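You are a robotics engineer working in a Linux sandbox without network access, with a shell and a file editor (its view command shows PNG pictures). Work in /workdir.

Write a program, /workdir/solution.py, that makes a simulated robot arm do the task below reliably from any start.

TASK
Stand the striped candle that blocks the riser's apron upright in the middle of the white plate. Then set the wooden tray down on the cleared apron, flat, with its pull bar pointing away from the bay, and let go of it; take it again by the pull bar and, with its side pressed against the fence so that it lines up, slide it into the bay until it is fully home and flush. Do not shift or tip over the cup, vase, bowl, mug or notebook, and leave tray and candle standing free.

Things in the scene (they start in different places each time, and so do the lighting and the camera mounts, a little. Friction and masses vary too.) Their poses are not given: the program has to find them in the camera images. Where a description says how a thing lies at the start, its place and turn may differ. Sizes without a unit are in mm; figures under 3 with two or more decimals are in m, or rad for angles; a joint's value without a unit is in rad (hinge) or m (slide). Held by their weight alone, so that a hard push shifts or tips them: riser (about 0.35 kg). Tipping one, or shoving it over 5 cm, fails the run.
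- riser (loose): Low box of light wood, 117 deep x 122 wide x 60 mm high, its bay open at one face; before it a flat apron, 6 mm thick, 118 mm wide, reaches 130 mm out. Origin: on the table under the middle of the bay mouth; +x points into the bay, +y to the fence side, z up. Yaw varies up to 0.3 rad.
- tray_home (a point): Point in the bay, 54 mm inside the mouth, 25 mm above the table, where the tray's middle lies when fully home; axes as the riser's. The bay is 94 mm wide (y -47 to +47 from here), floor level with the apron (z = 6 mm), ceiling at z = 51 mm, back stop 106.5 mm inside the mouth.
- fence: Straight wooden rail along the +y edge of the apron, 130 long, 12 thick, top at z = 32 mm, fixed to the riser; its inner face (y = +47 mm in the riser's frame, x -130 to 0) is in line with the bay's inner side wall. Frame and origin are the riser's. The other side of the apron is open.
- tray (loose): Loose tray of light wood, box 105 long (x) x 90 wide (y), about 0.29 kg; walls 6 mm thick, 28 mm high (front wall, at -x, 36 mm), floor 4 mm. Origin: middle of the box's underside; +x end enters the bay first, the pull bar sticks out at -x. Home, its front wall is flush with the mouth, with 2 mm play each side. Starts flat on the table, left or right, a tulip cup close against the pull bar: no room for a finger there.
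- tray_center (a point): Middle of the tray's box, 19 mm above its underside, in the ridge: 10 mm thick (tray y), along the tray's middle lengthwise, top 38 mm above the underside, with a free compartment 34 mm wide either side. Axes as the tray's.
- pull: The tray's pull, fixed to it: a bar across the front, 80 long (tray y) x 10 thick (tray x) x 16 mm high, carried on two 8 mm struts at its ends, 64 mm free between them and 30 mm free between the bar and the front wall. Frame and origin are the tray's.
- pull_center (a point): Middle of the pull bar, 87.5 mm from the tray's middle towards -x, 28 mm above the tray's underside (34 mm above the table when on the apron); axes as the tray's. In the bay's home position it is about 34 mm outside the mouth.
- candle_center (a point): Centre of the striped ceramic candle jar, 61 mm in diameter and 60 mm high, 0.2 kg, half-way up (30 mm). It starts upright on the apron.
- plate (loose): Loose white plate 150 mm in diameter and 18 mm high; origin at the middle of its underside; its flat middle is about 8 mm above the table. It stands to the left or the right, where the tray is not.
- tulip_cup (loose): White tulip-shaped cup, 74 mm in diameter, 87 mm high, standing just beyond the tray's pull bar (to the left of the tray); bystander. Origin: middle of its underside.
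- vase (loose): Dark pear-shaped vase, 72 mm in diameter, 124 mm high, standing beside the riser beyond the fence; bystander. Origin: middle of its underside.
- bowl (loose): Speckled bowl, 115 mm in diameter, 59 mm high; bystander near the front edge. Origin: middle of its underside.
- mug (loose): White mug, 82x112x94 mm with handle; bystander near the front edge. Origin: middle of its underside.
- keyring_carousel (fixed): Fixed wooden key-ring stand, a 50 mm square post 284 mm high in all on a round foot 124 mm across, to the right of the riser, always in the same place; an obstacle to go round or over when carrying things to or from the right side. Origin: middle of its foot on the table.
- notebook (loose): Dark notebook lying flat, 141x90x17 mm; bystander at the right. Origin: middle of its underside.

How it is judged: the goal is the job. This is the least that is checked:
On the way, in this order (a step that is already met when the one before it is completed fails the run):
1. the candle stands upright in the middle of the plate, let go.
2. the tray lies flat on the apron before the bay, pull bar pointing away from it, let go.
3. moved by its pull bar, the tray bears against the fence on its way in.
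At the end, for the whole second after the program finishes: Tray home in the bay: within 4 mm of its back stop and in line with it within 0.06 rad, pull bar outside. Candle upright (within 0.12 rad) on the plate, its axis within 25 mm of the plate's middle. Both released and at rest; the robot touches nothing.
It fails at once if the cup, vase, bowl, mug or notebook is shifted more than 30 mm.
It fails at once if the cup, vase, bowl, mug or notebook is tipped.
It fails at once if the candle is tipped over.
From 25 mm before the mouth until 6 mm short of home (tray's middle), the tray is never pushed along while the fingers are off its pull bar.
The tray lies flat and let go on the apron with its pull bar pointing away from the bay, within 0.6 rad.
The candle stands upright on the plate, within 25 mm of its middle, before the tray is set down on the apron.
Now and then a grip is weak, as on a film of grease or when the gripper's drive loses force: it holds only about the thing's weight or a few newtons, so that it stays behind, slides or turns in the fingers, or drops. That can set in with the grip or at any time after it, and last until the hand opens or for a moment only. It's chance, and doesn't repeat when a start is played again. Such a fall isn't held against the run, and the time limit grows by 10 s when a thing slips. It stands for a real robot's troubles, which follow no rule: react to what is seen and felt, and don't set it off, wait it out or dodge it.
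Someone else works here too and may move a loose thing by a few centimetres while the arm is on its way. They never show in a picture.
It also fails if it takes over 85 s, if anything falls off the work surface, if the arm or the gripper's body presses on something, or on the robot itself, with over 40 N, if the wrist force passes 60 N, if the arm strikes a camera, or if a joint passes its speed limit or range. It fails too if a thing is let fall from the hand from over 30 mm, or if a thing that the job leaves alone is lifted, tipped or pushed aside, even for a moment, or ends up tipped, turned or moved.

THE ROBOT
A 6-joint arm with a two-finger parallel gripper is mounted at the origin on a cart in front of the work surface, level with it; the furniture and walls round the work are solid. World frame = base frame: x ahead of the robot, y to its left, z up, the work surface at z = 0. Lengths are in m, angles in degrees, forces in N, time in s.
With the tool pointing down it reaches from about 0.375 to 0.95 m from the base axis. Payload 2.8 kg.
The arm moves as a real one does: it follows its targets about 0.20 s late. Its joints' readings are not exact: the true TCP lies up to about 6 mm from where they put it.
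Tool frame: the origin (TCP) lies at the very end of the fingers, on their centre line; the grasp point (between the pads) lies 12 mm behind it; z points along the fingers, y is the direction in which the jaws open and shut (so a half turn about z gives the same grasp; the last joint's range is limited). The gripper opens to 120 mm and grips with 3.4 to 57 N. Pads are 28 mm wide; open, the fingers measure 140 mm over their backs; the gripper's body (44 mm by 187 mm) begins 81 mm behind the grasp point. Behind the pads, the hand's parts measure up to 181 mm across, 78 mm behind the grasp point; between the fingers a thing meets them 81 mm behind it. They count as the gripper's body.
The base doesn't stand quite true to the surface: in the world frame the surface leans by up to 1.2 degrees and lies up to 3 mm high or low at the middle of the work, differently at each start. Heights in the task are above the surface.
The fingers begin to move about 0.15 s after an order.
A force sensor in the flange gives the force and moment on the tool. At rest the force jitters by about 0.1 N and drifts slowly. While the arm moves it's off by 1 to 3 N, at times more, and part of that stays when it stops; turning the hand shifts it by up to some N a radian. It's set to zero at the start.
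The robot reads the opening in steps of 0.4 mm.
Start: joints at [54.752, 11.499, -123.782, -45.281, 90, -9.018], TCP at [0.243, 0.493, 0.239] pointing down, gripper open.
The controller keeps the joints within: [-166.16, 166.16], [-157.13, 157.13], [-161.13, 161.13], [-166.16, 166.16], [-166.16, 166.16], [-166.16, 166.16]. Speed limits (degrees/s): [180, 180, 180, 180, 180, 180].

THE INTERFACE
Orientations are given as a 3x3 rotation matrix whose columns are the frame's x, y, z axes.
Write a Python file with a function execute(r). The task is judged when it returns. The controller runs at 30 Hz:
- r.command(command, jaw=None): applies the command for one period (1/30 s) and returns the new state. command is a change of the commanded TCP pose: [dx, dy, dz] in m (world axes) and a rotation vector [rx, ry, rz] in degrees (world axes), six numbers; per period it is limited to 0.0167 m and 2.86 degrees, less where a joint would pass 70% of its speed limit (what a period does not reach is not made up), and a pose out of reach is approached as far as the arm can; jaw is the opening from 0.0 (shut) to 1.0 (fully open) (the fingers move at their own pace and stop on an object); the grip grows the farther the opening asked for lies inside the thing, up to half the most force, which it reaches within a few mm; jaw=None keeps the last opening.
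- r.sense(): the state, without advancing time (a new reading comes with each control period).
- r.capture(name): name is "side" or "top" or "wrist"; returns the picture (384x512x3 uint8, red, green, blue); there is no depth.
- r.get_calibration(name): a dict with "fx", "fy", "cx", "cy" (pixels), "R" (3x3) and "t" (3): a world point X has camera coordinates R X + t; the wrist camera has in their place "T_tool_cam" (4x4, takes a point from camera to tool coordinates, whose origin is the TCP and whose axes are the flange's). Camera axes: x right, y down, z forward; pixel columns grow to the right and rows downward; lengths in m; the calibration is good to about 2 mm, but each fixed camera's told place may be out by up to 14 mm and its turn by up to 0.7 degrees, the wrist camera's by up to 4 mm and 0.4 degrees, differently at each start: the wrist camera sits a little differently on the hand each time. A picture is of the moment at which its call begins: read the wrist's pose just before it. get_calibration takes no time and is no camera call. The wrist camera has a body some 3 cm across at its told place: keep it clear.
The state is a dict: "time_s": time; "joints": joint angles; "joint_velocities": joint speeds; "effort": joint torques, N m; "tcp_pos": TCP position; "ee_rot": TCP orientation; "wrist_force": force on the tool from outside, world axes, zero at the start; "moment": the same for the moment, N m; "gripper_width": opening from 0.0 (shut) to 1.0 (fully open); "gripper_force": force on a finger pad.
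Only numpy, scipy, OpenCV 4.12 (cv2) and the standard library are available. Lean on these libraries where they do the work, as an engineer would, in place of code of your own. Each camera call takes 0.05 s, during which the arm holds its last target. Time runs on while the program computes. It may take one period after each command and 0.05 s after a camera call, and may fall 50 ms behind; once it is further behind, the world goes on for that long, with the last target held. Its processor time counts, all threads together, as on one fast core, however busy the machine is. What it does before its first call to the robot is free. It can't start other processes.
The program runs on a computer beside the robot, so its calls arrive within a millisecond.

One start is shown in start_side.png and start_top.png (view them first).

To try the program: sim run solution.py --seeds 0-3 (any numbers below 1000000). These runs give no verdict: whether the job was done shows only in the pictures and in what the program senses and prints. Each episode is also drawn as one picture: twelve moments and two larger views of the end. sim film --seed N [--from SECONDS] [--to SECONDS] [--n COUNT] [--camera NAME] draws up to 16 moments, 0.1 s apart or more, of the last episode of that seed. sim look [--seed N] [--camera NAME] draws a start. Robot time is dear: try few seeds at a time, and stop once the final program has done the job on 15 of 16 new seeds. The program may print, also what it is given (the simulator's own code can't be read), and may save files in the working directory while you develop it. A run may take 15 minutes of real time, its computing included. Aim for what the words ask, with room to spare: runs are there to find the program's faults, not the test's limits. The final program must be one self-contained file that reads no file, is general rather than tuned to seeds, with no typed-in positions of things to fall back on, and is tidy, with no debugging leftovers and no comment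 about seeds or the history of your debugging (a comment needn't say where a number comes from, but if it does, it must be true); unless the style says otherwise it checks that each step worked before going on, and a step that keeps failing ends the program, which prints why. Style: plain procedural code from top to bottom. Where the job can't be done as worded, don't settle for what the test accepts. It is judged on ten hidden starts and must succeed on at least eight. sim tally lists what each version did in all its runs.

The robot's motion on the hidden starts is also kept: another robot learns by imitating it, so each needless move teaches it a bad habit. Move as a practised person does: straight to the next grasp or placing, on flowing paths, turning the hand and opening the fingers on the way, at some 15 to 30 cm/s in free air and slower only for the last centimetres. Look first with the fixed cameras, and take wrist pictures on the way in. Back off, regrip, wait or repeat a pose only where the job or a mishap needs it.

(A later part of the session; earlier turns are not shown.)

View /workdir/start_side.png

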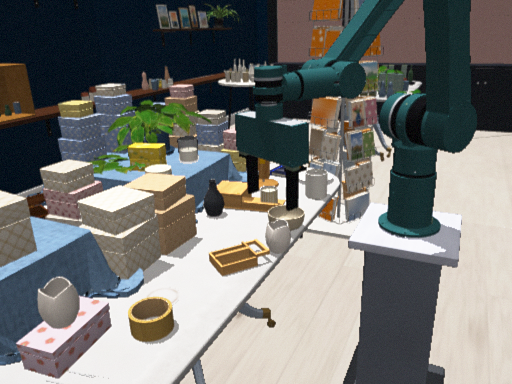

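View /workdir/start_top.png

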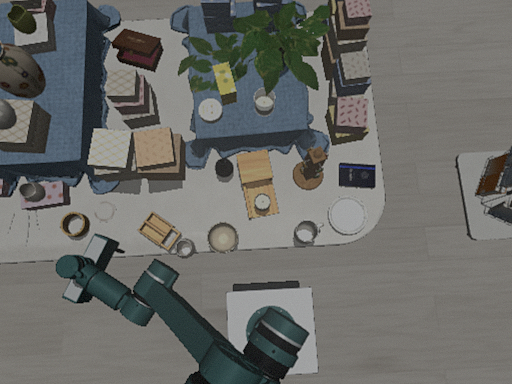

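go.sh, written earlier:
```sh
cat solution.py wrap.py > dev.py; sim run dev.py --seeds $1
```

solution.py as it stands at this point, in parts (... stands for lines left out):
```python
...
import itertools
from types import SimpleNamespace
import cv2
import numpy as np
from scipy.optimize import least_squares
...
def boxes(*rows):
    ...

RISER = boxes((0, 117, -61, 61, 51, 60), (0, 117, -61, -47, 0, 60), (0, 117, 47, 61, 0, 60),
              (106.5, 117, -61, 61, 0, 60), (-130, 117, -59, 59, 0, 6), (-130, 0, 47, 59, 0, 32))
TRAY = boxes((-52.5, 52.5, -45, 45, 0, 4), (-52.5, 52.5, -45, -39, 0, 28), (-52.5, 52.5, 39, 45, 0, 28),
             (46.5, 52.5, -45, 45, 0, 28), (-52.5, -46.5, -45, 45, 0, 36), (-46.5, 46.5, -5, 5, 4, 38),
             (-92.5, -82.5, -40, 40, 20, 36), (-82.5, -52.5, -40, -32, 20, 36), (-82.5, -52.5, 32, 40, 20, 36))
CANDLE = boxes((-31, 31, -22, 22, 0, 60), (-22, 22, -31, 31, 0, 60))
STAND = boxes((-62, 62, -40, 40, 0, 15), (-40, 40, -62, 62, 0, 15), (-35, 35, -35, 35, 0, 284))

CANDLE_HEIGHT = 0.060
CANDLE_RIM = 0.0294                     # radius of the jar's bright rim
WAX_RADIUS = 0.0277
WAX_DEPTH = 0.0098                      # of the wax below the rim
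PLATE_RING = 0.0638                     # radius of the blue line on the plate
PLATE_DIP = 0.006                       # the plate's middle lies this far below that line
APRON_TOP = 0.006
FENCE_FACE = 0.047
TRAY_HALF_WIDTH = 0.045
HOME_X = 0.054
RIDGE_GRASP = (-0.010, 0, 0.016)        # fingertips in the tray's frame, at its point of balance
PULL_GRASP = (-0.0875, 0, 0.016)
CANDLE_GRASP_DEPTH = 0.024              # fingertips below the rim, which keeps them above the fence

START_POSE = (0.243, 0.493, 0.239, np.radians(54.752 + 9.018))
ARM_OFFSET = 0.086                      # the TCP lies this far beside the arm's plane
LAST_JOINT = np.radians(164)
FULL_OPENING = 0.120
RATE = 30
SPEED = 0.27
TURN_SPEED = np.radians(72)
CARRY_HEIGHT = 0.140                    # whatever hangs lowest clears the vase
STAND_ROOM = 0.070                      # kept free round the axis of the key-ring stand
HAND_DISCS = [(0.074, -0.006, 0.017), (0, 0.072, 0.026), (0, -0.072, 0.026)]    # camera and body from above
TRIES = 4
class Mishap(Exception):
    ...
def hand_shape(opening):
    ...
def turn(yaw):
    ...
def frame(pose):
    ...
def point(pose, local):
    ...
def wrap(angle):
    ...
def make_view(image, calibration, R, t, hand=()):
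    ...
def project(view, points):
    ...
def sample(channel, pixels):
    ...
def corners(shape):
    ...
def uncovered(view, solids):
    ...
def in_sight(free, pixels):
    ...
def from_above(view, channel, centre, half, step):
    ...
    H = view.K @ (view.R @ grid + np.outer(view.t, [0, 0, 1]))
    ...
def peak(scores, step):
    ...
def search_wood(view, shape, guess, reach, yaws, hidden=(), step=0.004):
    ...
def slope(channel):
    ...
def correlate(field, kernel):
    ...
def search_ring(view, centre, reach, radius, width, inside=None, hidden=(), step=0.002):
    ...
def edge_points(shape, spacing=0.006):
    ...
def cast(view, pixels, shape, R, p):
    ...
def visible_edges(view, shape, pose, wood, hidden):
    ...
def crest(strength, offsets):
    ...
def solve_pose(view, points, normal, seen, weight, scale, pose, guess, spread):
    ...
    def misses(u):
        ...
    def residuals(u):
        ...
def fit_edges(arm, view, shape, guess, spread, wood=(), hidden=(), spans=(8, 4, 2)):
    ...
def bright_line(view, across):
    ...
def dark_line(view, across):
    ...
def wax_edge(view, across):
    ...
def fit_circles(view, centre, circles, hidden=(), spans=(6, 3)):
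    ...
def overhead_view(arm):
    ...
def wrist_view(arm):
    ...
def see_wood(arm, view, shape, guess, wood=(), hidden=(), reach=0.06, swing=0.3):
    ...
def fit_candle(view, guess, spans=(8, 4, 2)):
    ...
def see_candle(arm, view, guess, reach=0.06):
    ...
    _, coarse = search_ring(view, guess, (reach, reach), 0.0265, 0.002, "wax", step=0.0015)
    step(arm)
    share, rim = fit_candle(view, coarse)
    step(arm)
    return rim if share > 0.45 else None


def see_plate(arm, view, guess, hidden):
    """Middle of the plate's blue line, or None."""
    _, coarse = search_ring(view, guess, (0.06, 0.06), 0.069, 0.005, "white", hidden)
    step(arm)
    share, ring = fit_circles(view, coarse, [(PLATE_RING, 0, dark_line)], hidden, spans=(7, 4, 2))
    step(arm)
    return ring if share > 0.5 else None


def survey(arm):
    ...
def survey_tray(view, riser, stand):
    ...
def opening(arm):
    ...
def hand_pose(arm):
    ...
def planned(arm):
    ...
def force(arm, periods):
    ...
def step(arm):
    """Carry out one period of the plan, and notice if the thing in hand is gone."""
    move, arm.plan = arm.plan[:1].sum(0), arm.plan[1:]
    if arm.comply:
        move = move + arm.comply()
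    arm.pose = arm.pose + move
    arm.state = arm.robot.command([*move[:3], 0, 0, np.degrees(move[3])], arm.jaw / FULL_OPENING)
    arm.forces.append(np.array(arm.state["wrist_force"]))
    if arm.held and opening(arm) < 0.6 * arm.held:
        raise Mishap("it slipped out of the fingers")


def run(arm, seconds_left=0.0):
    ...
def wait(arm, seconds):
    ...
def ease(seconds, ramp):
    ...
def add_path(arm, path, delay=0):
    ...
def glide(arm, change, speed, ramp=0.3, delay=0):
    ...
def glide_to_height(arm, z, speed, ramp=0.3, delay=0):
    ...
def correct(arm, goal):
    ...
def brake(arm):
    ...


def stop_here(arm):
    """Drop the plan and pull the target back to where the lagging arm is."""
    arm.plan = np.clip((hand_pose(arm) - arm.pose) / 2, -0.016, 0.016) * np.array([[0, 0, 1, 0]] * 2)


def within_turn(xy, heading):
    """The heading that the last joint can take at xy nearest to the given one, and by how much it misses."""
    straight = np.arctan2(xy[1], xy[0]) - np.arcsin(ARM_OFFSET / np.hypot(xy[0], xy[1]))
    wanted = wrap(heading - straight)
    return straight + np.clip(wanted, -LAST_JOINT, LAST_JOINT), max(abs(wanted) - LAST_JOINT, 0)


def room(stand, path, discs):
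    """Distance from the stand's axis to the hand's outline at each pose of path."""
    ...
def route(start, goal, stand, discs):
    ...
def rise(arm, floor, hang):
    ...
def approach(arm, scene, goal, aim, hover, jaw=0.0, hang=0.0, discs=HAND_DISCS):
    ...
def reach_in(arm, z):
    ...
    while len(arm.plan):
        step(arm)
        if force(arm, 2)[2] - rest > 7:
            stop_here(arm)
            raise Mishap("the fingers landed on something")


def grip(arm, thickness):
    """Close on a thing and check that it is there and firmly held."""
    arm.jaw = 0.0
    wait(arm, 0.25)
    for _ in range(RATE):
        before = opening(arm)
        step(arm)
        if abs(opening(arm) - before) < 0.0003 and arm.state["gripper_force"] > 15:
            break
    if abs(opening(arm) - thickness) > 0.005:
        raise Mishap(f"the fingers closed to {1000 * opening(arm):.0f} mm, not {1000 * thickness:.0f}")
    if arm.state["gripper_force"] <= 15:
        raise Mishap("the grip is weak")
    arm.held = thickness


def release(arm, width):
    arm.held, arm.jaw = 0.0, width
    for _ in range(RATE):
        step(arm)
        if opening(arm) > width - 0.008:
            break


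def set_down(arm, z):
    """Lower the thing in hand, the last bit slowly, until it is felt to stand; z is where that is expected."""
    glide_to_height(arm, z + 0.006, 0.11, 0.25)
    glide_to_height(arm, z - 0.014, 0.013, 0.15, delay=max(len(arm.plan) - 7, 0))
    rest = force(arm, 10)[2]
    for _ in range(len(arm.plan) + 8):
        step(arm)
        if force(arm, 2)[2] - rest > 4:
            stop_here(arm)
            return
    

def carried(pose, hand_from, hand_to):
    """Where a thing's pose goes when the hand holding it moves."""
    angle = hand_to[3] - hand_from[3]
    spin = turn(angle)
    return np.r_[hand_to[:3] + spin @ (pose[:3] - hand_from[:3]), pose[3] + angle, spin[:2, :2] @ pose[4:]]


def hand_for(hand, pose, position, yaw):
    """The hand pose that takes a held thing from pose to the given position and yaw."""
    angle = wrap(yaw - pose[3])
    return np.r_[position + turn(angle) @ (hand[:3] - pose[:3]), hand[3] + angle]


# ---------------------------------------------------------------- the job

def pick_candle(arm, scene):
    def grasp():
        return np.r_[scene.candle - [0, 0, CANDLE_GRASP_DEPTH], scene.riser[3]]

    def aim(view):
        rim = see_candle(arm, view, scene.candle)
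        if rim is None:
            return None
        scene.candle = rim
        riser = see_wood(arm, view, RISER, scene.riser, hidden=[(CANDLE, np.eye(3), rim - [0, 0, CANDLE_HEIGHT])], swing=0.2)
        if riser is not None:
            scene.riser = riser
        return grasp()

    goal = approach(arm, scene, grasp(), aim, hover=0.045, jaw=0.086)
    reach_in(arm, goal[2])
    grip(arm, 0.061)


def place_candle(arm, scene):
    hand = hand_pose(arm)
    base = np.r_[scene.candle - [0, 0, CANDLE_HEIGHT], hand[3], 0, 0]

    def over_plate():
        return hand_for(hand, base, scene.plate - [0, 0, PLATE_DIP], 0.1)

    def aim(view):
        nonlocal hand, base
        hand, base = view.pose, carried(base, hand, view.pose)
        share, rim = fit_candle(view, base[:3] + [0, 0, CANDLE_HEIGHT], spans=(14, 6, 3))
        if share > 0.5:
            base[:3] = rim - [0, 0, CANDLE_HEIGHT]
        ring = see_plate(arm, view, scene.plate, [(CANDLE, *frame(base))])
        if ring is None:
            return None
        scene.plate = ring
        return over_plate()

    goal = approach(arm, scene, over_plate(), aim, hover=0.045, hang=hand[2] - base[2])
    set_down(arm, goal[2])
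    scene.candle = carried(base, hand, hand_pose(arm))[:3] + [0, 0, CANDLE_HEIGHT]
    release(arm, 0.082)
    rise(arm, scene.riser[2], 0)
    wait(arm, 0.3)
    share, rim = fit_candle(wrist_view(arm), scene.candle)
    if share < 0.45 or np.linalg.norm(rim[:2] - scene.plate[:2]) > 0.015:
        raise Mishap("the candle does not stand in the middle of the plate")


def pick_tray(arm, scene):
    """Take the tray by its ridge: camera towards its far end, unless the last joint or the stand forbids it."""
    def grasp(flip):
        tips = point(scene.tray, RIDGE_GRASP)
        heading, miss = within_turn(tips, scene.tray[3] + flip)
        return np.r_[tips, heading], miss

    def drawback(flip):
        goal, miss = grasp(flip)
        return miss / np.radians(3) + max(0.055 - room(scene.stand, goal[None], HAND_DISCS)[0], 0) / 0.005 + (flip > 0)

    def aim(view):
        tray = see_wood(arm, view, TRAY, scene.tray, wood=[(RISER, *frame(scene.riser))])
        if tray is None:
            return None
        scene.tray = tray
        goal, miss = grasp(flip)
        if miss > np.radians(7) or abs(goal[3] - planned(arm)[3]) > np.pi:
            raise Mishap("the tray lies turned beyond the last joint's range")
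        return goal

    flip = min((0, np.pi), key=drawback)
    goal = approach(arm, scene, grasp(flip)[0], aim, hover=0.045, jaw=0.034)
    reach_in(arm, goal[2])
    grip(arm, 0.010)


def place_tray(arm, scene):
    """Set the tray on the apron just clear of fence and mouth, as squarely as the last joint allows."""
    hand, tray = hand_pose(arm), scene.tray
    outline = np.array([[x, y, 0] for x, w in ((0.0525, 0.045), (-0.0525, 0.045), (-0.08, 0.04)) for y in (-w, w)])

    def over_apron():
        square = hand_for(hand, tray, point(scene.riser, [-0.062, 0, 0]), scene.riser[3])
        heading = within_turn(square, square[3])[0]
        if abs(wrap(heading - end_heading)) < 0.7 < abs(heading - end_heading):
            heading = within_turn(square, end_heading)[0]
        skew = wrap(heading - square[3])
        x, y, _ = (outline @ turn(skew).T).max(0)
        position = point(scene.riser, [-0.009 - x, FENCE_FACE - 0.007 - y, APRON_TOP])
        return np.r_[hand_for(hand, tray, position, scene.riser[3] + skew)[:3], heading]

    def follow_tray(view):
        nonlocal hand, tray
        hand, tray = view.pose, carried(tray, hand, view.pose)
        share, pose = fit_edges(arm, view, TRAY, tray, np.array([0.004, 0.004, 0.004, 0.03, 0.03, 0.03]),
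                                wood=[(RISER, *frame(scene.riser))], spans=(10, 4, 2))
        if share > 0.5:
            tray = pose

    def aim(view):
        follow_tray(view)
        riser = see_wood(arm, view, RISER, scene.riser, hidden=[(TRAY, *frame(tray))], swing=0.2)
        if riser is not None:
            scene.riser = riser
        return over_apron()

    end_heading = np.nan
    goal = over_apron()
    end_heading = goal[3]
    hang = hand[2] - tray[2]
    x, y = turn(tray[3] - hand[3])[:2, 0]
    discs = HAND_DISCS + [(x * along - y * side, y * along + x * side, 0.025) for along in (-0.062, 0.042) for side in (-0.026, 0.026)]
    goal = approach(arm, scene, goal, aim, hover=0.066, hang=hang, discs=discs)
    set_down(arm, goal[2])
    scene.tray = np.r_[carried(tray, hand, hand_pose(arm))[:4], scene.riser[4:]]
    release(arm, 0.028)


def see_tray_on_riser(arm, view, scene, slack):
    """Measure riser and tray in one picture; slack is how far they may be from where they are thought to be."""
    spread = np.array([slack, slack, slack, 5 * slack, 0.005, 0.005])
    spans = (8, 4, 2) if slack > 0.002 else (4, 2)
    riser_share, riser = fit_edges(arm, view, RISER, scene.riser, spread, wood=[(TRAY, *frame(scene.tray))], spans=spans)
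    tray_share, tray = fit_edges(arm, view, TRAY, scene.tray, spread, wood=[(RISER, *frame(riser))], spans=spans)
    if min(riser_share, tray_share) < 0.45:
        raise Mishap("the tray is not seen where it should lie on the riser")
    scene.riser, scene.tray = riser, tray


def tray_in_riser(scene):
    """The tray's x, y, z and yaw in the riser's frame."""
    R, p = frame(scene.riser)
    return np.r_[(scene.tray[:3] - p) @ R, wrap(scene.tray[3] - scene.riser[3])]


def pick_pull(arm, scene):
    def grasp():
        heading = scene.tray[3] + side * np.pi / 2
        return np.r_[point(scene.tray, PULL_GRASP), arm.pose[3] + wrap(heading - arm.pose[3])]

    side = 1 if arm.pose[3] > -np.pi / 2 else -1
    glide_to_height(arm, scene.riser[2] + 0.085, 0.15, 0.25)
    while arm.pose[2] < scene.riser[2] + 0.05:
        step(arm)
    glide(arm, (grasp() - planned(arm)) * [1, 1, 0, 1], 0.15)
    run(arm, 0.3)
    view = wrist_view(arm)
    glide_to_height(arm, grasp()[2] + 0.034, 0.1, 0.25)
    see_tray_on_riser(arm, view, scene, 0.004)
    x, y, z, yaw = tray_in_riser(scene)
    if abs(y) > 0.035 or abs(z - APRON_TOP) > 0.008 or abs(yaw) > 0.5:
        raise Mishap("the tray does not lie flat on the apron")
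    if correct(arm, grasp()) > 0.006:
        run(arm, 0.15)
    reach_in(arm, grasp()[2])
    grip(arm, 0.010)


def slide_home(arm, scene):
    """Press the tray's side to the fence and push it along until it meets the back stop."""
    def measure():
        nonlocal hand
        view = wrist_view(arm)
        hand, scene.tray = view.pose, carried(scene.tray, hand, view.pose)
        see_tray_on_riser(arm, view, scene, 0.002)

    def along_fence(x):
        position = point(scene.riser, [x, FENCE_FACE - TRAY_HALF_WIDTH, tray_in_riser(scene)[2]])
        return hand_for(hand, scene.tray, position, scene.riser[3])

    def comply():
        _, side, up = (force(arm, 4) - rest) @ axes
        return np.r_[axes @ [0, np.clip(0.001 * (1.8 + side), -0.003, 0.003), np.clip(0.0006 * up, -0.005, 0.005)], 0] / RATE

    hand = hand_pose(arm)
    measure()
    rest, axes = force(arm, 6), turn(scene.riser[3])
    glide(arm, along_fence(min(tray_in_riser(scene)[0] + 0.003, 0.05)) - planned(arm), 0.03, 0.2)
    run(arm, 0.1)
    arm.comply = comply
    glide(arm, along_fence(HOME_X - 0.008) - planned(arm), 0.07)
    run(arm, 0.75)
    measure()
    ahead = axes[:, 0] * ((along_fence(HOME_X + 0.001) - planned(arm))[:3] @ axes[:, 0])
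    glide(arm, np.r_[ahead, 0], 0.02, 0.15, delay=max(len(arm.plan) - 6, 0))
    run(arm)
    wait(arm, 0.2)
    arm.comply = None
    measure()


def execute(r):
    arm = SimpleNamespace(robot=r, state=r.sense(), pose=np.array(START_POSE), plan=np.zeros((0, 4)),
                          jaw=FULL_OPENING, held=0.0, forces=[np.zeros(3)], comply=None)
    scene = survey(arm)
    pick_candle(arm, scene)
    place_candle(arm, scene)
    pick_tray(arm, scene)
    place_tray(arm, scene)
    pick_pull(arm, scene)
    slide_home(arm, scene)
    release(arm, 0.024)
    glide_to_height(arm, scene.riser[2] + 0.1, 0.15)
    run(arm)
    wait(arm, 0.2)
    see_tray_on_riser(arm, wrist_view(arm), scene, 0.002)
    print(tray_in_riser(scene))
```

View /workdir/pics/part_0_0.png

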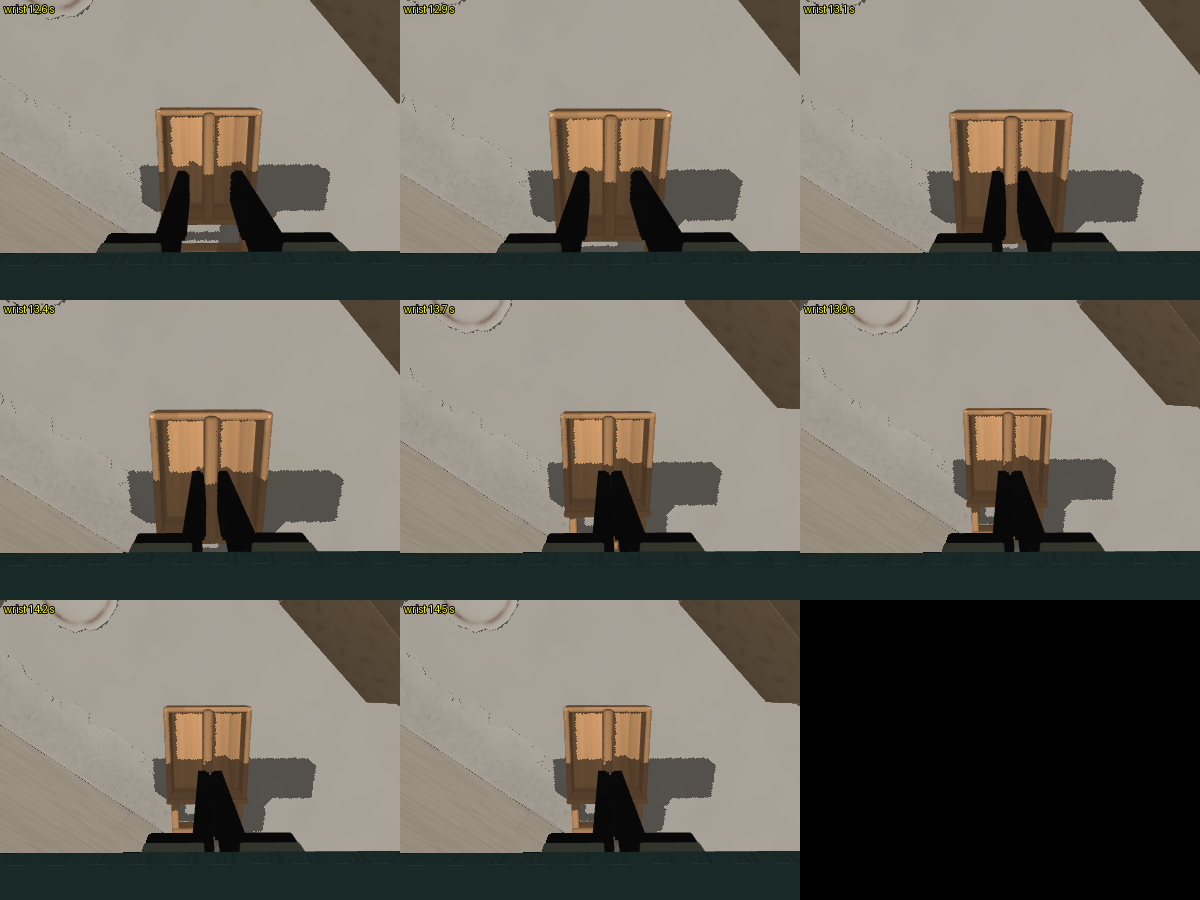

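```bash
cd /workdir; python3 - <<'E'
s=open('solution.py').read()
a=s.index('def grip(')
s=s[:a]+'''def grip(arm, thickness):
    """Close on a thing and check that it is there; a grip that feels weak is taken afresh."""
    width = arm.jaw
    for _ in range(3):
        arm.jaw = 0.0
        wait(arm, 0.25)
        for _ in range(RATE // 2):
            before = opening(arm)
            step(arm)
            if abs(opening(arm) - before) < 0.0003 and arm.state["gripper_force"] > FIRM_GRIP:
                break
        closed_to, firm = opening(arm), arm.state["gripper_force"] > FIRM_GRIP
        if firm and abs(closed_to - thickness) < 0.005:
            arm.held = thickness
            return
        release(arm, width)
        if abs(closed_to - thickness) >= 0.005:
            raise Mishap(f"the fingers closed to {1000 * closed_to:.0f} mm, not {1000 * thickness:.0f}")
    raise Mishap("the grip stays weak")


def release(arm, width):
    arm.held, arm.jaw = 0.0, width
    for _ in range(RATE):
        step(arm)
        if opening(arm) > width - 0.008:
            break


def set_down(arm, z):
    """Lower the thing in hand, the last bit slowly, until it is felt to stand; z is where that is expected."""
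    glide_to_height(arm, z + 0.006, 0.11, 0.25)
    glide_to_height(arm, z - 0.014, 0.013, 0.15, delay=max(len(arm.plan) - 7, 0))
    rest = force(arm, 10)[2]
    for _ in range(len(arm.plan) + 8):
        step(arm)
        if force(arm, 2)[2] - rest > 4:
            break
    stop_here(arm)


def hold(arm, pose, hand):
    """Note the pose of the thing in hand, as it is when the hand is at hand."""
    spin = turn(-hand[3])
    arm.load = np.r_[spin @ (pose[:3] - hand[:3]), pose[3] - hand[3], spin[:2, :2] @ pose[4:]]


def held_pose(arm, hand):
    spin = turn(hand[3])
    return np.r_[hand[:3] + spin @ arm.load[:3], arm.load[3] + hand[3], spin[:2, :2] @ arm.load[4:]]


def hand_for(arm, position, heading):
    """The hand pose that puts the thing in hand at position."""
    return np.r_[position - turn(heading) @ arm.load[:3], heading]


def search_views(arm, scene):
    """Wrist pictures from ever higher up, for finding a thing again after a mishap."""
    for height in CARRY_HEIGHT, 0.25:
        glide_to_height(arm, max(scene.riser[2] + height, planned(arm)[2]), 0.2)
        run(arm)
        wait(arm, 0.15)
        yield wrist_view(arm)


# ---------------------------------------------------------------- the candle

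def pick_candle(arm, scene):
    def grasp():
        return np.r_[scene.candle - [0, 0, CANDLE_GRASP_DEPTH], scene.riser[3]]

    def aim(view):
        rim = see_candle(arm, view, scene.candle)
        if rim is None:
            return None
        scene.candle = rim
        jar = (CANDLE, np.eye(3), rim - [0, 0, CANDLE_HEIGHT])
        riser = see_wood(arm, view, RISER, scene.riser, hidden=[jar], swing=0.2)
        if riser is not None:
            scene.riser = riser
        return grasp()

    goal = approach(arm, scene, grasp(), aim, hover=0.045, jaw=0.086)
    reach_in(arm, goal[2])
    grip(arm, 0.061)
    hold(arm, np.r_[scene.candle - [0, 0, CANDLE_HEIGHT], 0, 0, 0], hand_pose(arm))


def place_candle(arm, scene):
    def over_plate():
        return hand_for(arm, scene.plate - [0, 0, PLATE_DIP], 0.1)

    def aim(view):
        share, rim = fit_candle(view, held_pose(arm, view.pose)[:3] + [0, 0, CANDLE_HEIGHT], spans=(14, 6, 3))
        if share > 0.5:
            hold(arm, np.r_[rim - [0, 0, CANDLE_HEIGHT], 0, 0, 0], view.pose)
        ring = see_plate(arm, view, scene.plate, [(CANDLE, *frame(held_pose(arm, view.pose)))])
        if ring is None:
            return None
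        scene.plate = ring
        return over_plate()

    goal = approach(arm, scene, over_plate(), aim, hover=0.045, hang=-arm.load[2])
    set_down(arm, goal[2])
    scene.candle = np.r_[held_pose(arm, hand_pose(arm))[:2], scene.plate[2] - PLATE_DIP + CANDLE_HEIGHT]
    arm.load = None
    release(arm, 0.082)
    rise(arm, scene.riser[2], 0)
    wait(arm, 0.3)
    share, scene.candle = fit_candle(wrist_view(arm), scene.candle)
    if share < 0.45 or not candle_placed(scene):
        raise Mishap("the candle does not stand in the middle of the plate")


def candle_placed(scene):
    x, y, z = scene.candle - scene.plate
    return np.hypot(x, y) < 0.012 and abs(z + PLATE_DIP - CANDLE_HEIGHT) < 0.012


def move_candle(arm, scene):
    if not arm.held and not candle_placed(scene):
        pick_candle(arm, scene)
    if arm.held:
        place_candle(arm, scene)


def find_candle(arm, scene):
    """After a mishap, look for the plate if the candle is still in hand, and else for the candle."""
    if arm.held:
        for view in search_views(arm, scene):
            ring = see_plate(arm, view, scene.plate, [(CANDLE, *frame(held_pose(arm, view.pose)))], reach=0.15)
            if ring is not None:
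                scene.plate = ring
                return
        raise Mishap("the plate is not to be seen")
    arm.jaw = 0.086
    for view in search_views(arm, scene):
        for support in 0.005, 0.06:
            rim = see_candle(arm, view, np.r_[arm.pose[:2], scene.riser[2] + support + CANDLE_HEIGHT], reach=0.15)
            if rim is not None:
                scene.candle = rim
                return
    raise Mishap("the candle is not to be seen standing upright")


# ---------------------------------------------------------------- the tray

def pick_tray(arm, scene):
    """Take the tray by its ridge: camera towards its far end, unless the last joint or the stand forbids it."""
    def grasp(flip):
        tips = point(scene.tray, RIDGE_GRASP)
        heading, miss = within_turn(tips, scene.tray[3] + flip)
        return np.r_[tips, heading], miss

    def drawback(flip):
        goal, miss = grasp(flip)
        return miss / np.radians(2) + max(0.055 - room(scene.stand, goal[None], HAND_DISCS)[0], 0) / 0.005 + (flip > 0)

    def aim(view):
        tray = see_wood(arm, view, TRAY, scene.tray, wood=[(RISER, *frame(scene.riser))])
        if tray is None:
            return None
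        scene.tray = tray
        goal, miss = grasp(flip)
        if miss > np.radians(7) or abs(goal[3] - planned(arm)[3]) > np.pi:
            raise Mishap("the tray lies turned beyond the last joint's range")
        return goal

    flip = min((0, np.pi), key=drawback)
    goal = approach(arm, scene, grasp(flip)[0], aim, hover=0.045, jaw=0.034)
    reach_in(arm, goal[2])
    grip(arm, 0.010)
    hold(arm, scene.tray, hand_pose(arm))


def place_tray(arm, scene):
    """Set the tray on the apron just clear of fence and mouth, as squarely as the last joint allows."""
    def over_apron(near):
        square = near + wrap(scene.riser[3] - arm.load[3] - near)
        middle = straight_heading(point(scene.riser, [-0.07, 0, 0]))
        heading = np.clip(square, middle - LAST_JOINT, middle + LAST_JOINT)
        x, y, _ = (TRAY_OUTLINE @ turn(heading - square).T).max(0)
        return hand_for(arm, point(scene.riser, [-0.009 - x, FENCE_FACE - 0.007 - y, APRON_TOP]), heading)

    def aim(view):
        share, tray = fit_edges(arm, view, TRAY, held_pose(arm, view.pose), np.array([0.004, 0.004, 0.004, 0.03, 0.03, 0.03]),
                                wood=[(RISER, *frame(scene.riser))], spans=(10, 4, 2))
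        if share > 0.5:
            hold(arm, tray, view.pose)
        riser = see_wood(arm, view, RISER, scene.riser, hidden=[(TRAY, *frame(held_pose(arm, view.pose)))], swing=0.2)
        if riser is not None:
            scene.riser = riser
        return over_apron(first[3])

    first = over_apron(straight_heading(scene.riser))
    outline = (TRAY_OUTLINE * 0.75) @ turn(arm.load[3]).T + arm.load[:3]
    discs = HAND_DISCS + [(x, y, 0.022) for x, y, _ in outline]
    goal = approach(arm, scene, first, aim, hover=0.066, hang=-arm.load[2], discs=discs)
    set_down(arm, goal[2])
    scene.tray = np.r_[held_pose(arm, hand_pose(arm))[:4], scene.riser[4:]]
    arm.load = None
    release(arm, PULL_OPENING)


def see_tray_on_riser(arm, view, scene, slack):
    """Measure riser and tray in one picture; slack is how far they may be from where they are thought to be."""
    spread = np.array([slack, slack, slack, 5 * slack, 0.005, 0.005])
    spans = (8, 4, 2) if slack > 0.002 else (4, 2)
    riser_share, riser = fit_edges(arm, view, RISER, scene.riser, spread, wood=[(TRAY, *frame(scene.tray))], spans=spans)
    tray_share, tray = fit_edges(arm, view, TRAY, scene.tray, spread, wood=[(RISER, *frame(riser))], spans=spans)
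    if min(riser_share, tray_share) < 0.45:
        raise Mishap("the tray is not seen where it should lie on the riser")
    scene.riser, scene.tray = riser, tray


def tray_in_riser(scene):
    """The tray's x, y, z and yaw in the riser's frame."""
    R, p = frame(scene.riser)
    return np.r_[(scene.tray[:3] - p) @ R, wrap(scene.tray[3] - scene.riser[3])]


def tray_on_apron(scene):
    """Whether the tray lies flat before or in the bay, pull bar pointing away from it."""
    x, y, z, yaw = tray_in_riser(scene)
    lean = np.linalg.norm(scene.tray[4:] - scene.riser[4:])
    return -0.1 < x < 0.06 and -0.035 < y < 0.008 and abs(z - APRON_TOP) < 0.008 and abs(yaw) < 0.45 and lean < 0.07


def tray_home(scene):
    x, _, _, yaw = tray_in_riser(scene)
    return x > HOME_X - 0.002 and abs(yaw) < 0.04


def pick_pull(arm, scene):
    def grasp():
        return np.r_[point(scene.tray, PULL_GRASP), wrap(scene.tray[3]) + side * np.pi / 2]

    side = 1 if arm.pose[3] > -0.8 else -1
    arm.jaw = PULL_OPENING
    glide_to_height(arm, scene.riser[2] + 0.085, 0.15, 0.25)
    while arm.pose[2] < scene.riser[2] + 0.05:
        step(arm)
    glide(arm, (grasp() - planned(arm)) * [1, 1, 0, 1], 0.15)
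    run(arm, 0.3)
    view = wrist_view(arm)
    glide_to_height(arm, grasp()[2] + 0.034, 0.1, 0.25)
    see_tray_on_riser(arm, view, scene, 0.004)
    if not tray_on_apron(scene):
        raise Mishap("the tray does not lie flat on the apron")
    if correct(arm, grasp()) > 0.006:
        run(arm, 0.15)
    reach_in(arm, grasp()[2])
    grip(arm, 0.010)
    hold(arm, scene.tray, hand_pose(arm))


def slide_home(arm, scene):
    """Press the tray's side to the fence and push it along until it meets the back stop."""
    def measure():
        view = wrist_view(arm)
        scene.tray = held_pose(arm, view.pose)
        see_tray_on_riser(arm, view, scene, 0.002)
        hold(arm, scene.tray, view.pose)

    def along_fence(x):
        position = point(scene.riser, [x, FENCE_FACE - TRAY_HALF_WIDTH, tray_in_riser(scene)[2]])
        return hand_for(arm, position, arm.pose[3] + wrap(scene.riser[3] - arm.load[3] - arm.pose[3]))

    def comply():
        _, side, up = (force(arm, 4) - rest) @ axes
        return np.r_[axes @ [0, np.clip(0.001 * (1.8 + side), -0.003, 0.003), np.clip(0.0006 * up, -0.005, 0.005)], 0] / RATE

    measure()
    rest, axes = force(arm, 6), turn(scene.riser[3])
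    glide(arm, along_fence(min(tray_in_riser(scene)[0] + 0.003, 0.05)) - planned(arm), 0.03, 0.2)
    run(arm, 0.1)
    arm.comply = comply
    glide(arm, along_fence(HOME_X - 0.008) - planned(arm), 0.07)
    run(arm, 0.75)
    measure()
    ahead = axes[:, 0] * ((along_fence(HOME_X + 0.001) - planned(arm))[:3] @ axes[:, 0])
    glide(arm, np.r_[ahead, 0], 0.02, 0.15, delay=max(len(arm.plan) - 6, 0))
    run(arm)
    wait(arm, 0.2)
    arm.comply = None
    measure()


def stow_tray(arm, scene):
    if not arm.held and not tray_on_apron(scene):
        pick_tray(arm, scene)
    if arm.held:
        place_tray(arm, scene)
    pick_pull(arm, scene)
    try:
        slide_home(arm, scene)
    finally:
        arm.comply = arm.load = None
        brake(arm)
        release(arm, 0.024)
    glide_to_height(arm, scene.riser[2] + 0.1, 0.15)
    run(arm, 0.1)
    see_tray_on_riser(arm, wrist_view(arm), scene, 0.002)
    if not tray_home(scene):
        raise Mishap("the tray is not fully home")


def find_tray(arm, scene):
    """After a mishap, look for the tray anywhere below the hand."""
    if arm.held:
        return
    arm.jaw = 0.034
    for view in search_views(arm, scene):
        guess = np.r_[arm.pose[:2], scene.riser[2], scene.tray[3], scene.riser[4:]]
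        tray = see_wood(arm, view, TRAY, guess, wood=[(RISER, *frame(scene.riser))], reach=0.12, swing=0.8)
        if tray is not None:
            scene.tray = tray
            return
    raise Mishap("the tray is not to be seen lying upright")


# ---------------------------------------------------------------- the job

def persist(arm, scene, work, find_again):
    """Do a piece of work; after a mishap stop, find the thing again and go on from there."""
    for tries_left in reversed(range(TRIES)):
        try:
            return work(arm, scene)
        except Mishap as why:
            if not tries_left:
                raise
            print(f"Trying again: {why}.")
            brake(arm)
            find_again(arm, scene)


def execute(r):
    arm = SimpleNamespace(robot=r, state=r.sense(), pose=np.array(START_POSE), plan=np.zeros((0, 4)),
                          jaw=FULL_OPENING, held=0.0, load=None, forces=[np.zeros(3)], comply=None)
    try:
        scene = survey(arm)
        persist(arm, scene, move_candle, find_candle)
        persist(arm, scene, stow_tray, find_tray)
    except Mishap as why:
        print(f"Stopped: {why}.")
        return
    print("Done: the candle stands on the plate and the tray is home.")
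'''
s=s.replace('''        raise Mishap("it slipped out''','''        arm.held = 0.0
        raise Mishap("it slipped out''')
s=s.replace("def see_plate(arm, view, guess, hidden):","def see_plate(arm, view, guess, hidden, reach=0.06):").replace("guess, (0.06, 0.06), 0.069","guess, (reach, reach), 0.069")
s=s.replace('''def within_turn(xy, heading):
    """The heading that the last joint can take at xy nearest to the given one, and by how much it misses."""
    straight = np.arctan2(xy[1], xy[0]) - np.arcsin(ARM_OFFSET / np.hypot(xy[0], xy[1]))
''','''def straight_heading(xy):
    """The hand's heading at xy with the last joint at zero."""
    return np.arctan2(xy[1], xy[0]) - np.arcsin(ARM_OFFSET / np.hypot(xy[0], xy[1]))


def within_turn(xy, heading):
    """The heading that the last joint can take at xy nearest to the given one, and by how much it misses."""
    straight = straight_heading(xy)
''')
s=s.replace("CANDLE_GRASP_DEPTH = ","PULL_OPENING = 0.026\nCANDLE_GRASP_DEPTH = ",1).replace("TRIES = 4","FIRM_GRIP = 15.0\nTRIES = 5")
s=s.replace("STAND = boxes(","TRAY_OUTLINE = np.array([[x, y, 0] for x, w in ((52.5, 45), (-52.5, 45), (-80, 40)) for y in (-w, w)]) / 1000\nSTAND = boxes(")
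open('solution.py','w').write(s)
E
sh go.sh 0; python3 an.py 3
```

View /workdir/a.png

```text
seed 0: ran (26.13 s, 0.18 s of it while the program computed)
  peaks (forces smoothed over 0.04 s; joint_speed as a share of its limit): {'wrist_N': 11.37, 'joint_speed': 0.41}
  printed:
    Done: the candle stands on the plate and the tray is home.
    log 3
seed 0 drawn, picture: /workdir/pics/film_13_0.png
1 run
pick_candle@0.0 reach_in@3.1 grip@3.8 place_candle@4.1 set_down@6.8 release@7.9 pick_tray@8.6 reach_in@12.1 grip@12.8 place_tray@13.1 set_down@16.1 release@17.4 pick_pull@17.6 reach_in@19.4 grip@20.1 slide_home@20.4 release@23.6
1 2.1 pick_candl z169 C 1.00 [496.6  20.5  67. ] d [ 0.4 -1.9  1. ] 
1 2.1 pick_candl z169 R 0.87 [582.3  23.9  -2.8   2.5  -0.    0.3] d [-3.7 -0.1 -2.8 -2. ] 
2 2.8 pick_candl z137 C 1.00 [495.8  19.8  65.5] d [-0.8 -0.7 -1.6] 
2 2.8 pick_candl z137 R 0.87 [578.6  25.6  -1.4   2.4  -0.    0.4] d [ 8.3  1.6  1.3 -0.1] 
3 5.8 place_cand z173 C 0.93 [ 416.2 -143.6  199.7] d [ 1.  -1.6  1.6] 
3 5.8 place_cand z173 P 0.99 [ 438.5 -273.6   10.7] d [-5.5  0.4 -3.3] 
4 6.7 place_cand z138 C 0.93 [ 438.6 -272.8  163.2] d [-0.2 -0.1 -0.5] 
4 6.7 place_cand z138 P 1.00 [ 438.6 -273.    10.8] d [ 4.1 -1.4  0. ] 
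5 8.5 place_cand z 43 C 1.00 [ 439.5 -274.7   63.9] d [ 0.4 -1.1 -0.8] 
6 11.1 pick_tray z141 T 0.94 [424.  406.5   4.4  38.8   0.4  -0. ] d [0.  0.5 4.4 0.8] 
7 11.8 pick_tray z116 T 0.92 [426.6 406.4   5.5  38.9   0.2  -0. ] d [-1.5 -0.1  1.1 -5.6] 
8 15.0 place_tray z153 T 0.92 [484.  167.1 135.3  17.2  -0.6   0. ] d [-0.6 -1.  -2.2  0.3] 
8 15.0 place_tray z153 R 0.82 [582.   22.6  -4.2   2.1  -0.2   0.7] d [-4.6  1.  -2.8 -0.3] 
9 15.7 place_tray z138 T 0.94 [519.3  20.6 120.4   3.   -1.1  -0.6] d [ 0.3 -0.2  0.1 -0.1] 
9 15.7 place_tray z138 R 0.97 [580.2  25.7  -1.1   2.4  -0.1   0.5] d [-9.7 -4.9  3.1  6.1] 
10 19.1 pick_pull z 83 R 0.76 [582.9  26.6  -1.6   2.4  -0.1   0.4] d [ 2.7  0.9 -0.4 -0. ] 
10 19.1 pick_pull z 83 T 0.93 [522.3  18.8   4.7   2.5  -0.1   0.5] d [ 2.5  0.6 -1.1  0. ] [-60.9  -5.3   5.8   0. ]
11 20.4 slide_home z 22 R 0.76 [585.   26.7  -1.    2.4  -0.1   0.4] d [2.1 0.1 0.5 0. ] 
11 20.4 slide_home z 22 T 0.81 [525.1  19.9   5.3   2.6  -0.2   0.4] d [2.8 1.1 0.6 0.2] [-60.2  -4.2   5.8   0.2]
12 22.1 slide_home z 20 R 0.91 [584.8  27.8  -1.6   2.5   0.1   0.5] d [-0.2  1.1 -0.5  0. ] 
12 22.1 slide_home z 20 T 0.62 [576.7  28.6   4.5   2.2  -0.3   0.4] d [ 0.2 -0.9  0.8 -0.2] [-8.1  1.2  5.9 -0.2]
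13 23.4 slide_home z 19 R 0.91 [585.7  28.6  -1.1   2.5   0.2   0.5] d [0.9 0.8 0.5 0. ] 
13 23.4 slide_home z 19 T 0.50 [639.3  32.1   2.7   2.4  -0.3   0.4] d [-1.4 -0.1 -0.3  0.1] [53.7  1.2  4.2 -0.1]
14 24.6  z 78 R 0.94 [585.6  28.2  -1.1   2.5   0.2   0.6] d [-0.1 -0.3 -0.   0. ] 
14 24.6  z 78 T 0.65 [639.7  31.8   3.    2.5  -0.3   0.5] d [ 0.4 -0.3  0.3  0.1] [54.1  1.3  4.7 -0. ]
```

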